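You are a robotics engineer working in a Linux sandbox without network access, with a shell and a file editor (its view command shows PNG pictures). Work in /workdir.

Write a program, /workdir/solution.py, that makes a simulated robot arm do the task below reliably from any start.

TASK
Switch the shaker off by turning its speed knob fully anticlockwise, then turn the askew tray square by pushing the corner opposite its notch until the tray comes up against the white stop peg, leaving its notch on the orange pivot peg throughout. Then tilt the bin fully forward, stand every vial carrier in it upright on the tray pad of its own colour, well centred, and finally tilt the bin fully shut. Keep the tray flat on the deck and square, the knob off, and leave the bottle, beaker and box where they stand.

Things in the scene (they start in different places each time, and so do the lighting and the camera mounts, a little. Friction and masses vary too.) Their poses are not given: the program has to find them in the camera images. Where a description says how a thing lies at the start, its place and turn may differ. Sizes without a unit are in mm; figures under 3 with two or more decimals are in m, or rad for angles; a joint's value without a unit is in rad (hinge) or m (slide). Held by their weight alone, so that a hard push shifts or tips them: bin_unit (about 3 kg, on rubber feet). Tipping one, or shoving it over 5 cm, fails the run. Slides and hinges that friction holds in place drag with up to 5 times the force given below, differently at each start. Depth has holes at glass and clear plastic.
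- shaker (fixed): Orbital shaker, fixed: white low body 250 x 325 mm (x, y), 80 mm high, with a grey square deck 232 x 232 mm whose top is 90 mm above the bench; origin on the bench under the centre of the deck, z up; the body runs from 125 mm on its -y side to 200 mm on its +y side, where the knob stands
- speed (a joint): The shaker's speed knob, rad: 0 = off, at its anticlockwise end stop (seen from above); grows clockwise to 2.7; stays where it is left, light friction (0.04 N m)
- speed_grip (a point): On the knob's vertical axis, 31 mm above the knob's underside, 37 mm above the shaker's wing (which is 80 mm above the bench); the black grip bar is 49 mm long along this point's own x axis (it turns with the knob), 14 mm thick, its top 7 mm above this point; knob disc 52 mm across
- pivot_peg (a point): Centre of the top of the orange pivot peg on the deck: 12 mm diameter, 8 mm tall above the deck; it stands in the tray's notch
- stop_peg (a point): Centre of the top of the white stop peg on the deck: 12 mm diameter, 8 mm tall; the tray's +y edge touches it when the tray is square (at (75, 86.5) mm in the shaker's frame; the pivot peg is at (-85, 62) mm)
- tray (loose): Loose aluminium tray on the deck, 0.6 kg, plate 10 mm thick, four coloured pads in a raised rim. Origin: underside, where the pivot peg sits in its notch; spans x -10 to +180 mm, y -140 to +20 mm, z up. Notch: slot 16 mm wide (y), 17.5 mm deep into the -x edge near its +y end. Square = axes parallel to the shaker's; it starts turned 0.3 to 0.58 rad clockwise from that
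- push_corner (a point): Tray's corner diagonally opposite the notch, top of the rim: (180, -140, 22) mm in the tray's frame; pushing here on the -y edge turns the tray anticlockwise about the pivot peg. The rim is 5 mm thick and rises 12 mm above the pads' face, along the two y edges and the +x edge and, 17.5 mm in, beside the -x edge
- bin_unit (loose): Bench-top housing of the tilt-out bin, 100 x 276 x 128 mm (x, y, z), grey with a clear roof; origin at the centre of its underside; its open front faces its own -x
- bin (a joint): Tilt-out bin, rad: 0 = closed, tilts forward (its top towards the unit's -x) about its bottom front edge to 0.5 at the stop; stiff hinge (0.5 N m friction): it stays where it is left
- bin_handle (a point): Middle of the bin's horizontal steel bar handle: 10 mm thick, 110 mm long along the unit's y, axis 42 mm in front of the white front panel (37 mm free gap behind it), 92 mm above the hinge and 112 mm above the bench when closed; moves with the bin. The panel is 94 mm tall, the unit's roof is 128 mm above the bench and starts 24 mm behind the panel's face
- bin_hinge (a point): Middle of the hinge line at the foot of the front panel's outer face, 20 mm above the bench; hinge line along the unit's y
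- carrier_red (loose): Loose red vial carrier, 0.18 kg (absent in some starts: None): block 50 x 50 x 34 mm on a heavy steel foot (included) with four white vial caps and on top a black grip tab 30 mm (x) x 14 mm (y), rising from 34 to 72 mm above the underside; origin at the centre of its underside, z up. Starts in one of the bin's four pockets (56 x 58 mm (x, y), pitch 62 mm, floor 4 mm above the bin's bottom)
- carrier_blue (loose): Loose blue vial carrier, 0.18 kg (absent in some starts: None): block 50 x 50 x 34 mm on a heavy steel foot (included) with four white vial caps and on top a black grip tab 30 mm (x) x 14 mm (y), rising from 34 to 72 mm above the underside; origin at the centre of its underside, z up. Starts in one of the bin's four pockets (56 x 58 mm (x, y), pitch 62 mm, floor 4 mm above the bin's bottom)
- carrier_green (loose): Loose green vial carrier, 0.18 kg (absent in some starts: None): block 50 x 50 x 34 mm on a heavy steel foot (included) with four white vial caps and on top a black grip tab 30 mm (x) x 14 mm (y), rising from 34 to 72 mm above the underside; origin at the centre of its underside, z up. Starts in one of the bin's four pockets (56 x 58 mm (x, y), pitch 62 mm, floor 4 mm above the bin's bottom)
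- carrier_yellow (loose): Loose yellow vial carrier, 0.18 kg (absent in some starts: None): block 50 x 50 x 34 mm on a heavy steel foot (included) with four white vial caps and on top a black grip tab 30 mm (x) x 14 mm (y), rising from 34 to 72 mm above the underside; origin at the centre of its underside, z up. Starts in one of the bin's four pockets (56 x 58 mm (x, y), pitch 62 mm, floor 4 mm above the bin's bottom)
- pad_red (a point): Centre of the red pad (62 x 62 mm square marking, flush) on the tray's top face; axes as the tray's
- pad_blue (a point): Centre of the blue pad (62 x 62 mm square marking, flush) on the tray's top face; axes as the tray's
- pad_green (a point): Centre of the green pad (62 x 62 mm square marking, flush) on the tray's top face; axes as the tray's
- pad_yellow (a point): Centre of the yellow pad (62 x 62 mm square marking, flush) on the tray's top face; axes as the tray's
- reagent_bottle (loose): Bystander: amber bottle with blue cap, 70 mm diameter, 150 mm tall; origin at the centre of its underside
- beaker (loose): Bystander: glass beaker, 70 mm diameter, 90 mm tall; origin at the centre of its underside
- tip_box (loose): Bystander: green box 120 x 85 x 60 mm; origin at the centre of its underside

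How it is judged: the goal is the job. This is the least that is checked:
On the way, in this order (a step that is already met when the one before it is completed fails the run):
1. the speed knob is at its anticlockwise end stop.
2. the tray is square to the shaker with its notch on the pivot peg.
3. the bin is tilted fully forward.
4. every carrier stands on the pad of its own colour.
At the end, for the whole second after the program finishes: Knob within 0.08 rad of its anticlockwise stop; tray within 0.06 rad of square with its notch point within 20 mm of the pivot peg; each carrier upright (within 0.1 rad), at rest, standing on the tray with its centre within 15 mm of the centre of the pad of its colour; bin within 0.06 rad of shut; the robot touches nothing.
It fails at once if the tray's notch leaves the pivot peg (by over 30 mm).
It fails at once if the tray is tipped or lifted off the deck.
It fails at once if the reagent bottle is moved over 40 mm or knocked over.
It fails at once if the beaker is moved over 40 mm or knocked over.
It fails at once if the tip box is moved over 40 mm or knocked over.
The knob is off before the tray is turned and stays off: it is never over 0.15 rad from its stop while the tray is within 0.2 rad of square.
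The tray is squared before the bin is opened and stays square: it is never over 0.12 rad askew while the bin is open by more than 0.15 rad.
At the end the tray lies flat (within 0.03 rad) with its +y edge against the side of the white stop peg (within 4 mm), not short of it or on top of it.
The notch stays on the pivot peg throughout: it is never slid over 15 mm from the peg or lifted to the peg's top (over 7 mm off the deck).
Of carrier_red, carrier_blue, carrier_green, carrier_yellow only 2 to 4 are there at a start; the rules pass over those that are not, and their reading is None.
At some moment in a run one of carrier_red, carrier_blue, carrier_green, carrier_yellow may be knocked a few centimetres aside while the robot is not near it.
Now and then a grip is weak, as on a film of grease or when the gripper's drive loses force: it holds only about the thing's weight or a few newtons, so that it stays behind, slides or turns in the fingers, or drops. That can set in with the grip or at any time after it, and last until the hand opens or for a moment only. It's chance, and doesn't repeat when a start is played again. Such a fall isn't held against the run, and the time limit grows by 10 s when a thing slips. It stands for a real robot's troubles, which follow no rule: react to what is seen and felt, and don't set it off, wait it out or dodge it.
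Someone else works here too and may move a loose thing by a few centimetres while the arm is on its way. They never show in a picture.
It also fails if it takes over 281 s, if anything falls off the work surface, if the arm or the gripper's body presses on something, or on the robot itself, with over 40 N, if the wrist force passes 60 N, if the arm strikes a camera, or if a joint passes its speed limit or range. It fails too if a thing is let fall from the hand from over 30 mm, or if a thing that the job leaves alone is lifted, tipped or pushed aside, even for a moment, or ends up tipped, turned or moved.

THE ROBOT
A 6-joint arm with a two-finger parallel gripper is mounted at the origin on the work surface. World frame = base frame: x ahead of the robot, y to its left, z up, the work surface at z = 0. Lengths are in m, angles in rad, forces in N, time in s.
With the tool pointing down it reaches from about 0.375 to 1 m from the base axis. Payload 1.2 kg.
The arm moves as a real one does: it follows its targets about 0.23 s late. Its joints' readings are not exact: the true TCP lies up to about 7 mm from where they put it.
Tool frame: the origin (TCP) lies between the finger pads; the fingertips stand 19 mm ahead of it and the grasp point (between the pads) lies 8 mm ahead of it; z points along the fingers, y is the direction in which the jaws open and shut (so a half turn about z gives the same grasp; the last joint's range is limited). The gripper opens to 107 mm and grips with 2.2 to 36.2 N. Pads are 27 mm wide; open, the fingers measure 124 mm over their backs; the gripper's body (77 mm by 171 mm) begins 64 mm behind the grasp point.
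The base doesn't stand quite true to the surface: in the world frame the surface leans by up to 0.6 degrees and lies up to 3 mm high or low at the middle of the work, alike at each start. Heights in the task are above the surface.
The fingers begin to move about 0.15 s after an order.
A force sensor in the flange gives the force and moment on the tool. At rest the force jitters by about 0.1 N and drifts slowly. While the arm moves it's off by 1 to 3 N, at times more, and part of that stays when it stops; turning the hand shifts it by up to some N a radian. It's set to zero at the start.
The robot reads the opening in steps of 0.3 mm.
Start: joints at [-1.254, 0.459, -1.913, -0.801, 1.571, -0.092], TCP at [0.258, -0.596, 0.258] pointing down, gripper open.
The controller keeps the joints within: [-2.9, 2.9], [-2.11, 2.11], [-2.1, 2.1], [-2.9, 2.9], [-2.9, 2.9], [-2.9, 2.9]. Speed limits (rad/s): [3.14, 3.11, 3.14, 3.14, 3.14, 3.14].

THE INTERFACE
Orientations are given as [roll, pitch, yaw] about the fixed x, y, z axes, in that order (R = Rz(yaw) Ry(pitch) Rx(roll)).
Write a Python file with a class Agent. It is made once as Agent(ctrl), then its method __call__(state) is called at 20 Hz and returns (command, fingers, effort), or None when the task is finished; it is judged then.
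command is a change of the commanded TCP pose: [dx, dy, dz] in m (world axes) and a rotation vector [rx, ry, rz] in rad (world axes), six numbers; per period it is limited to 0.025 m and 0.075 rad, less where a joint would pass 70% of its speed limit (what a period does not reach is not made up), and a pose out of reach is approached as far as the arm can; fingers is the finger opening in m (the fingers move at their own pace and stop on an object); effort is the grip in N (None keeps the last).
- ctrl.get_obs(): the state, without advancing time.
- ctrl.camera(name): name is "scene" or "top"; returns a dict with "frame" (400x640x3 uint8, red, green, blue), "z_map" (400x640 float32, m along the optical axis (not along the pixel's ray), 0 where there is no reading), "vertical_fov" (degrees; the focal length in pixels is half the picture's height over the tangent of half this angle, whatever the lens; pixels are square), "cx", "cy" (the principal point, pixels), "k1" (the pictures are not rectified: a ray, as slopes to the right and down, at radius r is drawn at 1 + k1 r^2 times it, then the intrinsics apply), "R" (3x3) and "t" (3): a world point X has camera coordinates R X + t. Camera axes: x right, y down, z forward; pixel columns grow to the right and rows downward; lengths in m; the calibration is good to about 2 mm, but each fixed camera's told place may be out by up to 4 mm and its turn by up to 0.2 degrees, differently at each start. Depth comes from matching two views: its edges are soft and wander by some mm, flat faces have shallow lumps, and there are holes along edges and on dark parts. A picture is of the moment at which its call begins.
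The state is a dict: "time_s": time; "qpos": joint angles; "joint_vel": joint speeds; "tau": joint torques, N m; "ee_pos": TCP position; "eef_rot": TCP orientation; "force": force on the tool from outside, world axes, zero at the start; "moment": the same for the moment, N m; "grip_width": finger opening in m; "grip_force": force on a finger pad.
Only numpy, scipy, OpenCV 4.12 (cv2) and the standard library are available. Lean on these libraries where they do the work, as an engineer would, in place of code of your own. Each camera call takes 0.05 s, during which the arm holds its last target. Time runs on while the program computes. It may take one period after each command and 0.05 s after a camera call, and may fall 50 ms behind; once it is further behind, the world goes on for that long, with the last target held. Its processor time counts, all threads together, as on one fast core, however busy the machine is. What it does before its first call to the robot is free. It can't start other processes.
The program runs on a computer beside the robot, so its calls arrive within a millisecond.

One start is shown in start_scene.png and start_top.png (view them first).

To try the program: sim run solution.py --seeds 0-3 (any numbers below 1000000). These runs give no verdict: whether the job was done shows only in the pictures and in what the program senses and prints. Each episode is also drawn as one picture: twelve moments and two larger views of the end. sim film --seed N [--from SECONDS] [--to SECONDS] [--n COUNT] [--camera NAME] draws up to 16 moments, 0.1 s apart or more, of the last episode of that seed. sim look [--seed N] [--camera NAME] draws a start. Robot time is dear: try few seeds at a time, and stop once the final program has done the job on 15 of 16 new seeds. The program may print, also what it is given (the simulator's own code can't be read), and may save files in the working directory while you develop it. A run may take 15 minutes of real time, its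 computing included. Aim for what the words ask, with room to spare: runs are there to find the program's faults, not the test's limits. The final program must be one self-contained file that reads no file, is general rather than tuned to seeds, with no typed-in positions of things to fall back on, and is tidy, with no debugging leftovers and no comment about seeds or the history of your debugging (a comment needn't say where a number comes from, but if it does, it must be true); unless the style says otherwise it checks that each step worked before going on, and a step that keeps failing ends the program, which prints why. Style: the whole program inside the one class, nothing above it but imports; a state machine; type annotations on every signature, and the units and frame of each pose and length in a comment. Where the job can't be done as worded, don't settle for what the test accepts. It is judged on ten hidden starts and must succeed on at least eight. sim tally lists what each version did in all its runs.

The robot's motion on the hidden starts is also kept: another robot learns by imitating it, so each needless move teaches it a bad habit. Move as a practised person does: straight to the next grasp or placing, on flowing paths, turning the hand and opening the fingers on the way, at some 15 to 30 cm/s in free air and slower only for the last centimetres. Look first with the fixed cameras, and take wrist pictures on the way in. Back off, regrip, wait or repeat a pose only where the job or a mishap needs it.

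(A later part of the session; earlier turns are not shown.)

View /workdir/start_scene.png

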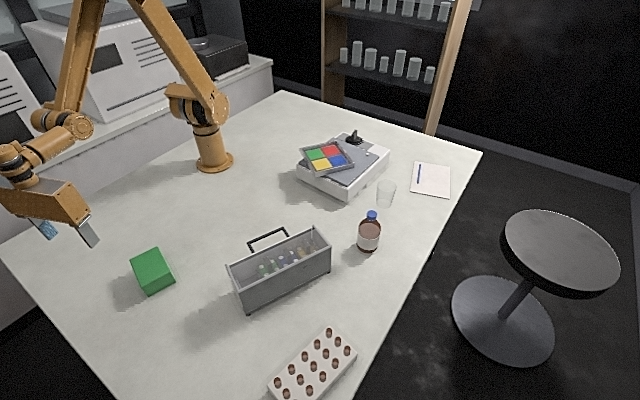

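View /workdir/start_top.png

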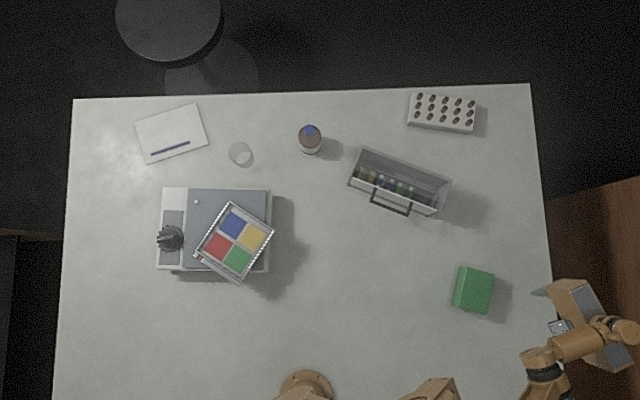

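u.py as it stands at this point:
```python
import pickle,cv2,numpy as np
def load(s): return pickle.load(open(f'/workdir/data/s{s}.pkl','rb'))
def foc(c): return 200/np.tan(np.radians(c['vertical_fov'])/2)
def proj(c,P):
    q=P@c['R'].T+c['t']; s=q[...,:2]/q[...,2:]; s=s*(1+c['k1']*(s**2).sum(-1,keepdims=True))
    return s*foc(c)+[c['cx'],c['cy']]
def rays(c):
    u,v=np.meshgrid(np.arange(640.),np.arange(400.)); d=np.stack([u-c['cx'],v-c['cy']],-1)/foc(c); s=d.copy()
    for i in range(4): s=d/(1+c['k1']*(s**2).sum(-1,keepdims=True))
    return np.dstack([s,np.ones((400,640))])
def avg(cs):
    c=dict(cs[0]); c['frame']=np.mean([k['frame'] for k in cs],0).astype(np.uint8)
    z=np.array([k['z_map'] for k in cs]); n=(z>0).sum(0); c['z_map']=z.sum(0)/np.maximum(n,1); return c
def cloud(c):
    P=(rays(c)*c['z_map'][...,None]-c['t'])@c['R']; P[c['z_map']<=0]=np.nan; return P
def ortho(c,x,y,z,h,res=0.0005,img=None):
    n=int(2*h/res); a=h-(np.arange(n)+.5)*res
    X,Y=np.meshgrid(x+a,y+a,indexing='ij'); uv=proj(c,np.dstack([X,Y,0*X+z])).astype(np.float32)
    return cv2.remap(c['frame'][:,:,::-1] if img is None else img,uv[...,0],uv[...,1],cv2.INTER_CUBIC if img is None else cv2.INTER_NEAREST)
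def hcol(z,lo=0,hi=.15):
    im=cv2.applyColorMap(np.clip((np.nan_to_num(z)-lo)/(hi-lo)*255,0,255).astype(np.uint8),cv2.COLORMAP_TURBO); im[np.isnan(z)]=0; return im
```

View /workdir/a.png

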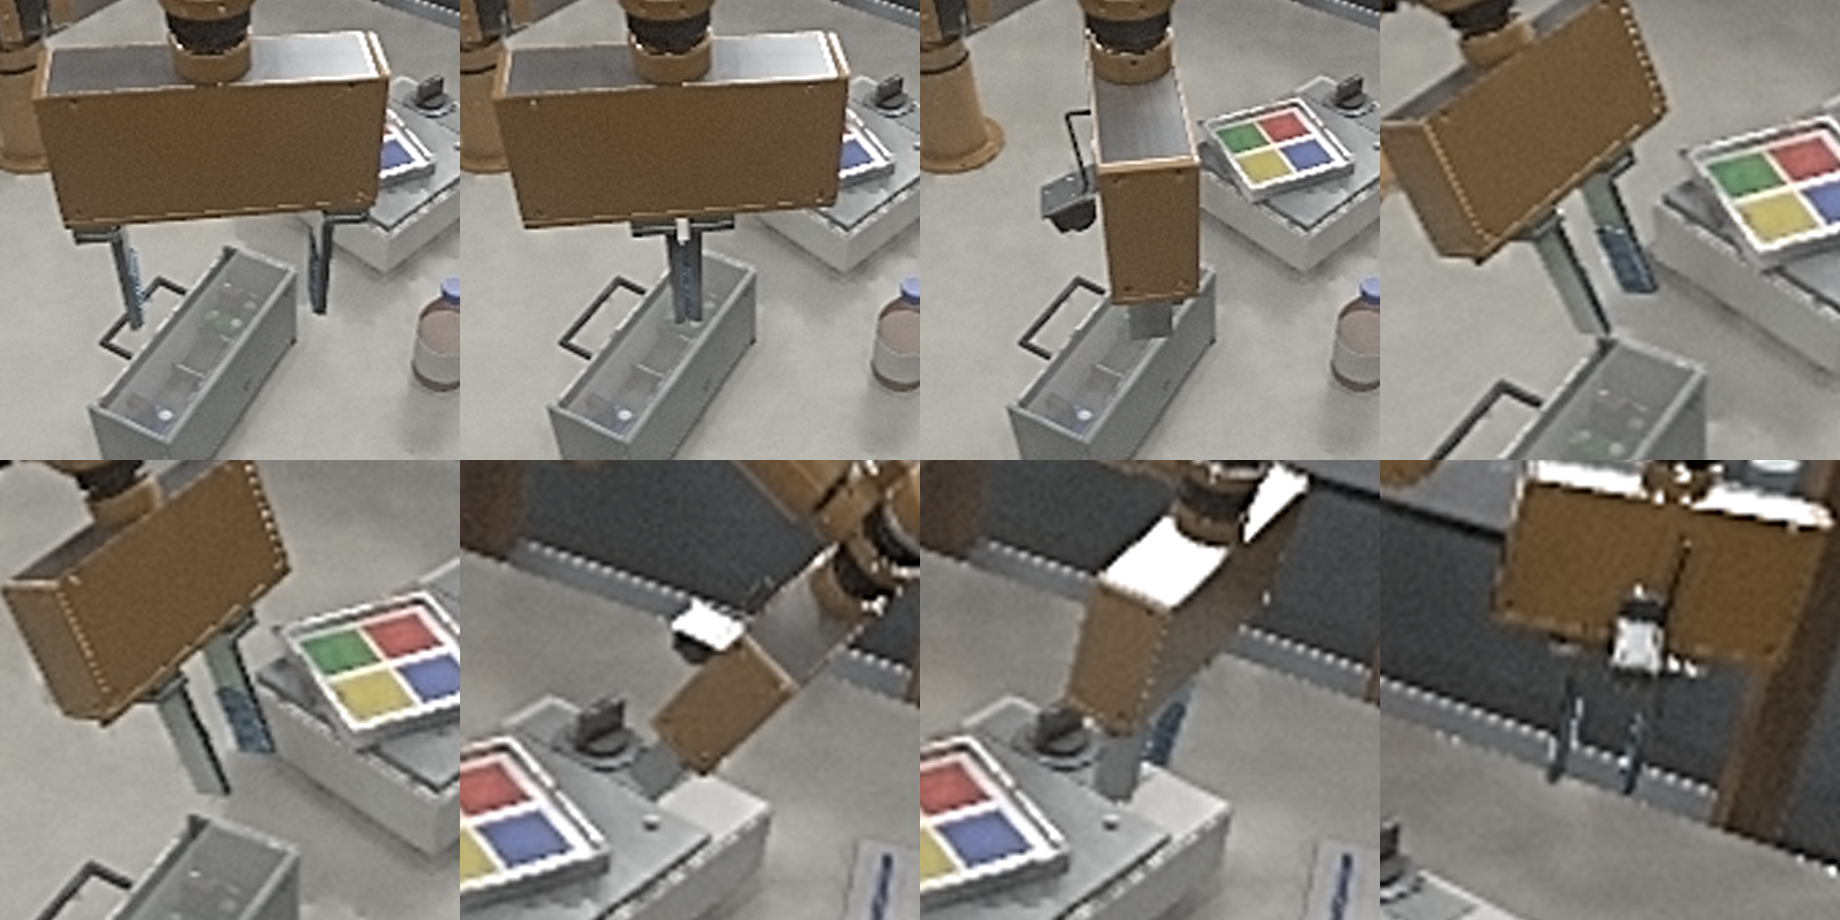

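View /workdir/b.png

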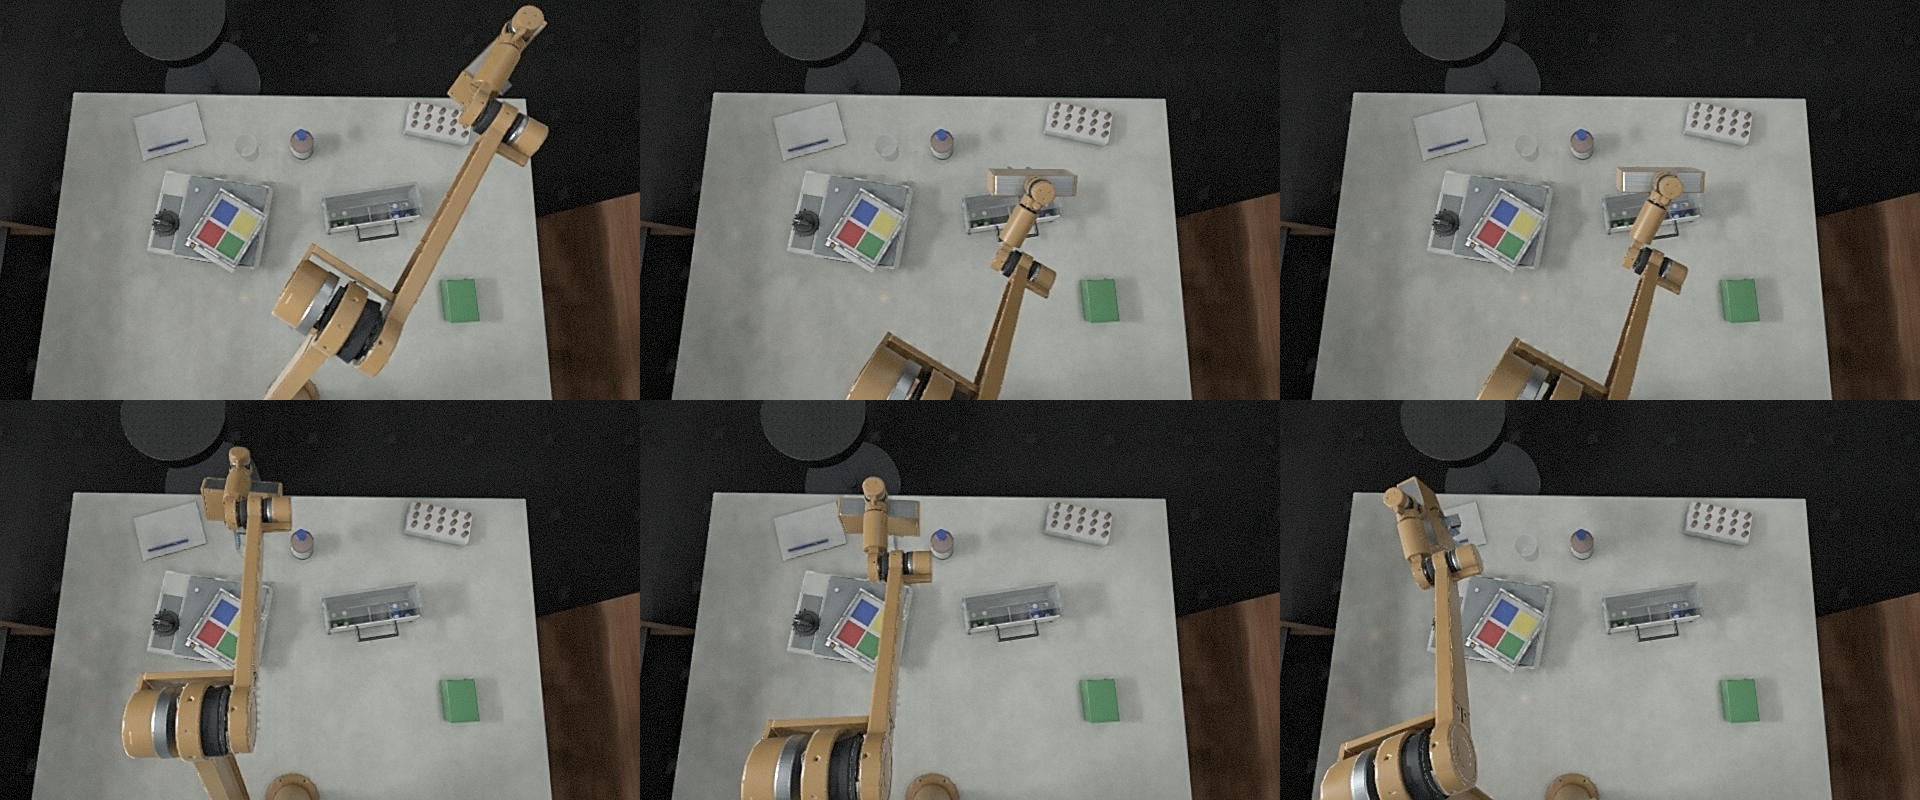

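```bash
cd /workdir; cat > kin.py <<'E'
from u import *
from scipy.spatial.transform import Rotation as Ro
from scipy.optimize import least_squares
np.set_printoptions(precision=4,suppress=True,linewidth=200)
log,pics=pickle.load(open('data/move.pkl','rb'))
Q=np.array([l[0]['qpos'] for l in log]); P=np.array([l[0]['ee_pos'] for l in log]); R=Ro.from_euler('xyz',[l[0]['eef_rot'] for l in log])
# identify joint axes by regression
def fkR(Q,ax,R0):
    r=[Ro.identity(len(Q))]
    for i in range(6): r.append(r[-1]*Ro.from_rotvec(Q[:,i:i+1]*ax[i]))
    return r
import itertools
A=[np.array(a,float) for a in itertools.chain(np.eye(3),-np.eye(3))]
res=[]
for a in itertools.product([1,4],[1,4],[1,4],range(6),range(6)):
    ax=[A[2]]+[A[i] for i in a]; r=fkR(Q[::10],ax,None); R0=r[-1].inv()*R[::10]
    res.append(((R0*R0[0].inv()).magnitude().max(),a,R0[0].as_matrix()))
res.sort(key=lambda t:t[0]); print(res[:3])
ax=[A[2]]+[A[i] for i in res[0][1]]; r=fkR(Q,ax,None)
cols=[(0,2),(1,0),(1,1),(2,0),(2,2),(3,0),(3,2),(4,0),(4,2),(5,0),(5,1),(5,2)]
M=np.stack([r[i].as_matrix()[:,:,j].ravel() for i,j in cols],1)
x,*_=np.linalg.lstsq(M,P.ravel(),rcond=1e-6); print(list(zip(cols,x.round(4))),np.abs(M@x-P.ravel()).max())
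E
python3 kin.py
```

```text
[(np.float64(1.2237659599594665e-15), (1, 4, 1, 2, 4), array([[ 0., -1.,  0.],
       [ 0., -0., -1.],
       [ 1.,  0.,  0.]])), (np.float64(0.33457484109172714), (1, 4, 1, 0, 0), array([[-0.,  0.,  1.],
       [ 1.,  0.,  0.],
       [-0.,  1., -0.]])), (np.float64(0.3345751394526658), (1, 4, 1, 3, 0), array([[-0.,  0.,  1.],
       [-1.,  0., -0.],
       [-0., -1.,  0.]]))]
[((0, 2), np.float64(0.2636)), ((1, 0), np.float64(-0.0)), ((1, 1), np.float64(0.06)), ((2, 0), np.float64(0.0)), ((2, 2), np.float64(0.5184)), ((3, 0), np.float64(-0.0)), ((3, 2), np.float64(0.3792)), ((4, 0), np.float64(0.0)), ((4, 2), np.float64(0.0769)), ((5, 0), np.float64(-0.0)), ((5, 1), np.float64(-0.1988)), ((5, 2), np.float64(0.0769))] 1.3322676295501878e-15
```

```bash
cd /workdir; cat > per.py <<'E'
from u import *
np.set_printoptions(precision=1,suppress=True,linewidth=200)
def plane(P):
    p=P[::4,::4].reshape(-1,3); p=p[(np.abs(p[:,2])<.025)&(p[:,0]>.2)&(p[:,0]<.85)&(np.abs(p[:,1])<.55)]
    A=np.c_[p[:,:2],np.ones(len(p))]; k=np.ones(len(p),bool)
    for t in(.008,.004,.004): x=np.linalg.lstsq(A[k],p[k,2],rcond=None)[0]; k=np.abs(A@x-p[:,2])<t
    return x
def back(c,D,pl,h):
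    o=-c['R'].T@c['t']; n=np.r_[-pl[:2],1]; s=(pl[2]+h-o@n)/(D@n); return (o+s[...,None]*D)[...,:2]
def rot(a): return np.array([[np.cos(a),-np.sin(a)],[np.sin(a),np.cos(a)]])
def orthof(c,pl,xy,a,h,xs,ys,img):
    X,Y=np.meshgrid(xs,ys,indexing='ij'); p=np.dstack([X,Y])@rot(a).T+xy
    uv=proj(c,np.dstack([p,p@pl[:2]+pl[2]+h])).astype(np.float32); return cv2.remap(img,uv[...,0],uv[...,1],cv2.INTER_CUBIC)
if __name__=='__main__':
  T=[];B=[];S=[]
  for s in range(12):
    d=load(s); c=avg(d['top']); P=cloud(c); pl=plane(P); H=P[...,2]-P[...,:2]@pl[:2]-pl[2]; D=rays(c)@c['R']
    ps=plane(cloud(avg(d['scene'])))
    hsv=cv2.cvtColor(c['frame'],cv2.COLOR_RGB2HSV).astype(int); cs=[]; info=[]
    for hue in(0,112,63,26):
        m=(np.abs((hsv[...,0]-hue+90)%180-90)<13)&(hsv[...,1]>60)&(np.abs(H-.1)<.012)
        n,l,st,_=cv2.connectedComponentsWithStats(m.astype(np.uint8)); m=l==1+st[1:,4].argmax()
        cs.append(back(c,D[m],pl,.1).mean(0)); info.append((int(m.sum()),np.median(hsv[m],0).astype(int).tolist(),round(float(np.median(H[m]))*1000)))
    cs=np.array(cs); ex=cs[1]-cs[0]+cs[3]-cs[2]; ey=cs[0]-cs[2]+cs[1]-cs[3]; a=np.arctan2(ex[1]-ey[0],ex[0]+ey[1])
    print(s,'plane',pl[:2]*1e3,(pl@[.55,0,1]*1e3).round(1),ps[:2]*1e3,(ps@[.55,0,1]*1e3).round(1),'tray',cs.mean(0)*1e3,round(a,3),((cs-cs.mean(0))@rot(a)).ravel()*1e3); print('   ',info)
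    g=np.arange(.12,-.12,-.0005); T.append(orthof(c,pl,cs.mean(0),a,.1,g,g,c['frame']))
    m=cv2.morphologyEx((d['top'][0]['z_map']==0).astype(np.uint8),cv2.MORPH_OPEN,np.ones((5,5)))
    n,l,st,_=cv2.connectedComponentsWithStats(m)
    for i in range(1,n):
        if st[i,4]>1000:
            p=back(c,D[l==i],pl,.128); mu=p.mean(0); w,v=np.linalg.eigh(np.cov(p.T)); e=v[:,0]*np.sign(v[0,0]); b=np.arctan2(e[1],e[0])
            print('    bin',mu*1e3,round(b,3),np.sqrt(12*w)*1e3)
            if w[1]>.004 and w[0]<.001: B.append(orthof(c,pl,mu,b,.112,g,np.arange(.16,-.16,-.0005),c['frame']))
    m=((H>.06)&(H<.14)).astype(np.uint8); n,l=cv2.connectedComponents(m); u,v=proj(c,np.r_[cs.mean(0),.1]).astype(int); m=(l==l[v,u])&(H<.096)
    (cx,cy),(w,h),an=cv2.minAreaRect(P[m&(H>.072)&(H<.093)][:,:2].astype(np.float32)); an=(np.radians(an)+np.pi/4)%(np.pi/2)-np.pi/4; print('    shaker',round(cx,3),round(cy,3),round(w,3),round(h,3),round(an,3))
    S.append(orthof(c,pl,[cx,cy],an,.1,g*1.2,np.arange(.2,-.184,-.0006),c['frame']))
  cv2.imwrite('a.png',np.vstack([np.hstack([np.mean(T,0),np.mean(B,0),np.mean(S,0)[:,:640]]),np.hstack([T[6],B[6],S[6][:,:640]]),np.hstack([T[10],B[10],S[10][:,:640]])])[:,:,::-1])
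E
python3 per.py
```

View /workdir/a.png

```text
0 plane [-3.4  2.5] -2.2 [-4.4  6.4] 8.9 tray [491.4 194. ] -0.522 [-36.1  33.5  36.3  33.8 -36.2 -33.7  36.  -33.6]
    [(442, [0, 121, 144], 100), (419, [112, 124, 138], 101), (388, [66, 83, 124], 100), (384, [27, 95, 171], 100)]
    bin [ 573.2 -220.5] 0.159 [ 77.  281.8]
    shaker 0.52 0.251 0.327 0.263 -0.177
1 plane [-2.6  6. ] -7.0 [-1.4  5.7] -1.7 tray [481.3 226. ] -0.33 [-36.   33.4  36.3  33.6 -36.4 -33.7  36.1 -33.3]
    [(493, [1, 132, 160], 101), (470, [112, 128, 154], 101), (429, [65, 88, 128], 101), (412, [29, 95, 177], 101)]
    bin [ 645.2 -152.2] -0.338 [ 77.5 275.6]
    shaker 0.495 0.294 0.271 0.337 0.078
2 plane [-2.4  4.1] -3.0 [-4.7  6.7] -0.0 tray [451.8 188.2] -0.684 [-36.3  33.7  36.4  34.  -36.2 -33.9  36.1 -33.8]
    [(453, [1, 119, 137], 100), (445, [113, 119, 130], 100), (413, [65, 85, 115], 101), (432, [24, 104, 166], 101)]
    bin [ 631.1 -130.2] 0.229 [ 77.2 275.8]
    shaker 0.481 0.249 0.345 0.285 -0.123
3 plane [-3.5 -0.2] -2.3 [-3.2  2.9] -1.0 tray [447.  176.3] -0.508 [-36.   33.5  36.1  33.8 -36.4 -33.6  36.2 -33.7]
    [(436, [0, 118, 155], 100), (418, [112, 117, 140], 100), (402, [65, 88, 141], 100), (408, [23, 101, 180], 101)]
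    bin [ 603.8 -338.2] -0.139 [ 77.1 279.2]
    shaker 0.465 0.239 0.286 0.34 0.02
4 plane [-4.2  3.9] -3.6 [-6.2  3.7] 0.5 tray [493.2 201.3] -0.659 [-36.   33.4  36.2  33.8 -36.1 -33.6  35.9 -33.6]
    [(436, [0, 120, 160], 100), (416, [112, 120, 154], 100), (374, [66, 83, 133], 101), (398, [24, 99, 182], 100)]
    bin [ 640.8 -133.7] -0.24 [ 77.  274.7]
    shaker 0.522 0.26 0.337 0.283 -0.145
5 plane [-2.8  3.4] -2.8 [-3.6  3.3] -1.6 tray [484.8 214.6] -0.632 [-36.   33.6  36.1  33.9 -36.1 -33.8  35.9 -33.8]
    [(448, [0, 126, 161], 99), (424, [112, 123, 152], 100), (396, [66, 89, 141], 100), (402, [24, 99, 184], 100)]
    bin [ 637.1 -120. ] 0.013 [ 77.2 274.6]
    shaker 0.512 0.275 0.346 0.284 -0.071
6 plane [-1.  1.] -3.5 [-2.9  5.3] 5.5 tray [476.8 189.1] -0.524 [-36.3  33.6  36.4  33.7 -36.4 -33.6  36.3 -33.7]
    [(474, [1, 118, 155], 101), (431, [112, 114, 132], 101), (386, [64, 78, 138], 102), (426, [25, 98, 174], 101)]
    bin [ 654.5 -197.5] 0.161 [ 77.4 281.3]
    shaker 0.499 0.248 0.343 0.274 -0.06
7 plane [-0.2  2.5] -3.7 [-5.   4.9] -1.0 tray [492.3 229.6] -0.431 [-36.1  33.4  36.4  33.9 -36.1 -33.7  35.8 -33.6]
    [(444, [0, 121, 169], 101), (425, [113, 124, 158], 101), (396, [66, 84, 150], 101), (388, [25, 97, 187], 101)]
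    bin [ 591.8 -245.9] -0.576 [ 77.6 276.3]
    shaker 0.513 0.29 0.328 0.258 -0.103
8 plane [-2.6  2.1] 0.4 [-0.5  0.6] -5.3 tray [468.4 221.7] -0.387 [-36.   33.4  36.   33.5 -36.  -33.5  36.  -33.5]
    [(443, [1, 123, 146], 101), (413, [112, 113, 128], 100), (396, [65, 86, 135], 100), (385, [27, 98, 173], 100)]
    bin [ 616.  -263.5] -0.224 [ 77.4 278.3]
    shaker 0.483 0.286 0.279 0.338 0.055
9 plane [-2.5  2.1] -5.3 [-2.7  5.9] -1.6 tray [518.5 196.2] -0.242 [-36.2  33.8  36.3  34.2 -36.2 -33.9  36.1 -34.1]
    [(441, [1, 113, 149], 101), (409, [112, 110, 148], 100), (394, [65, 88, 147], 100), (407, [23, 100, 177], 101)]
    bin [ 551.5 -176.1] -0.154 [ 77.  279.2]
    shaker 0.532 0.257 0.251 0.326 0.052
10 plane [-5.5  6.8] -0.7 [-1.2  6.3] 1.5 tray [510.7 191.6] -0.445 [-35.6  32.9  36.2  33.8 -36.3 -33.6  35.6 -33.2]
    [(415, [1, 106, 160], 101), (401, [112, 109, 156], 100), (330, [65, 72, 138], 99), (363, [29, 89, 185], 99)]
    bin [ 673.1 -232.4] -0.306 [ 77.5 276.6]
    shaker 0.532 0.252 0.331 0.257 -0.148
11 plane [-4.7  3.1] -0.9 [-5.   3.8] -0.1 tray [438.7 200.8] -0.684 [-36.   33.6  36.   33.8 -35.9 -33.6  35.9 -33.8]
    [(434, [1, 116, 151], 99), (427, [112, 126, 161], 100), (394, [65, 89, 138], 100), (387, [29, 94, 180], 101)]
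    bin [ 621.9 -214.6] -0.376 [ 77.1 276.3]
    shaker 0.469 0.26 0.341 0.287 -0.161
[ WARN:0@4.805] global loadsave.cpp:1063 imwrite_ Unsupported depth image for selected encoder is fallbacked to CV_8U.
```

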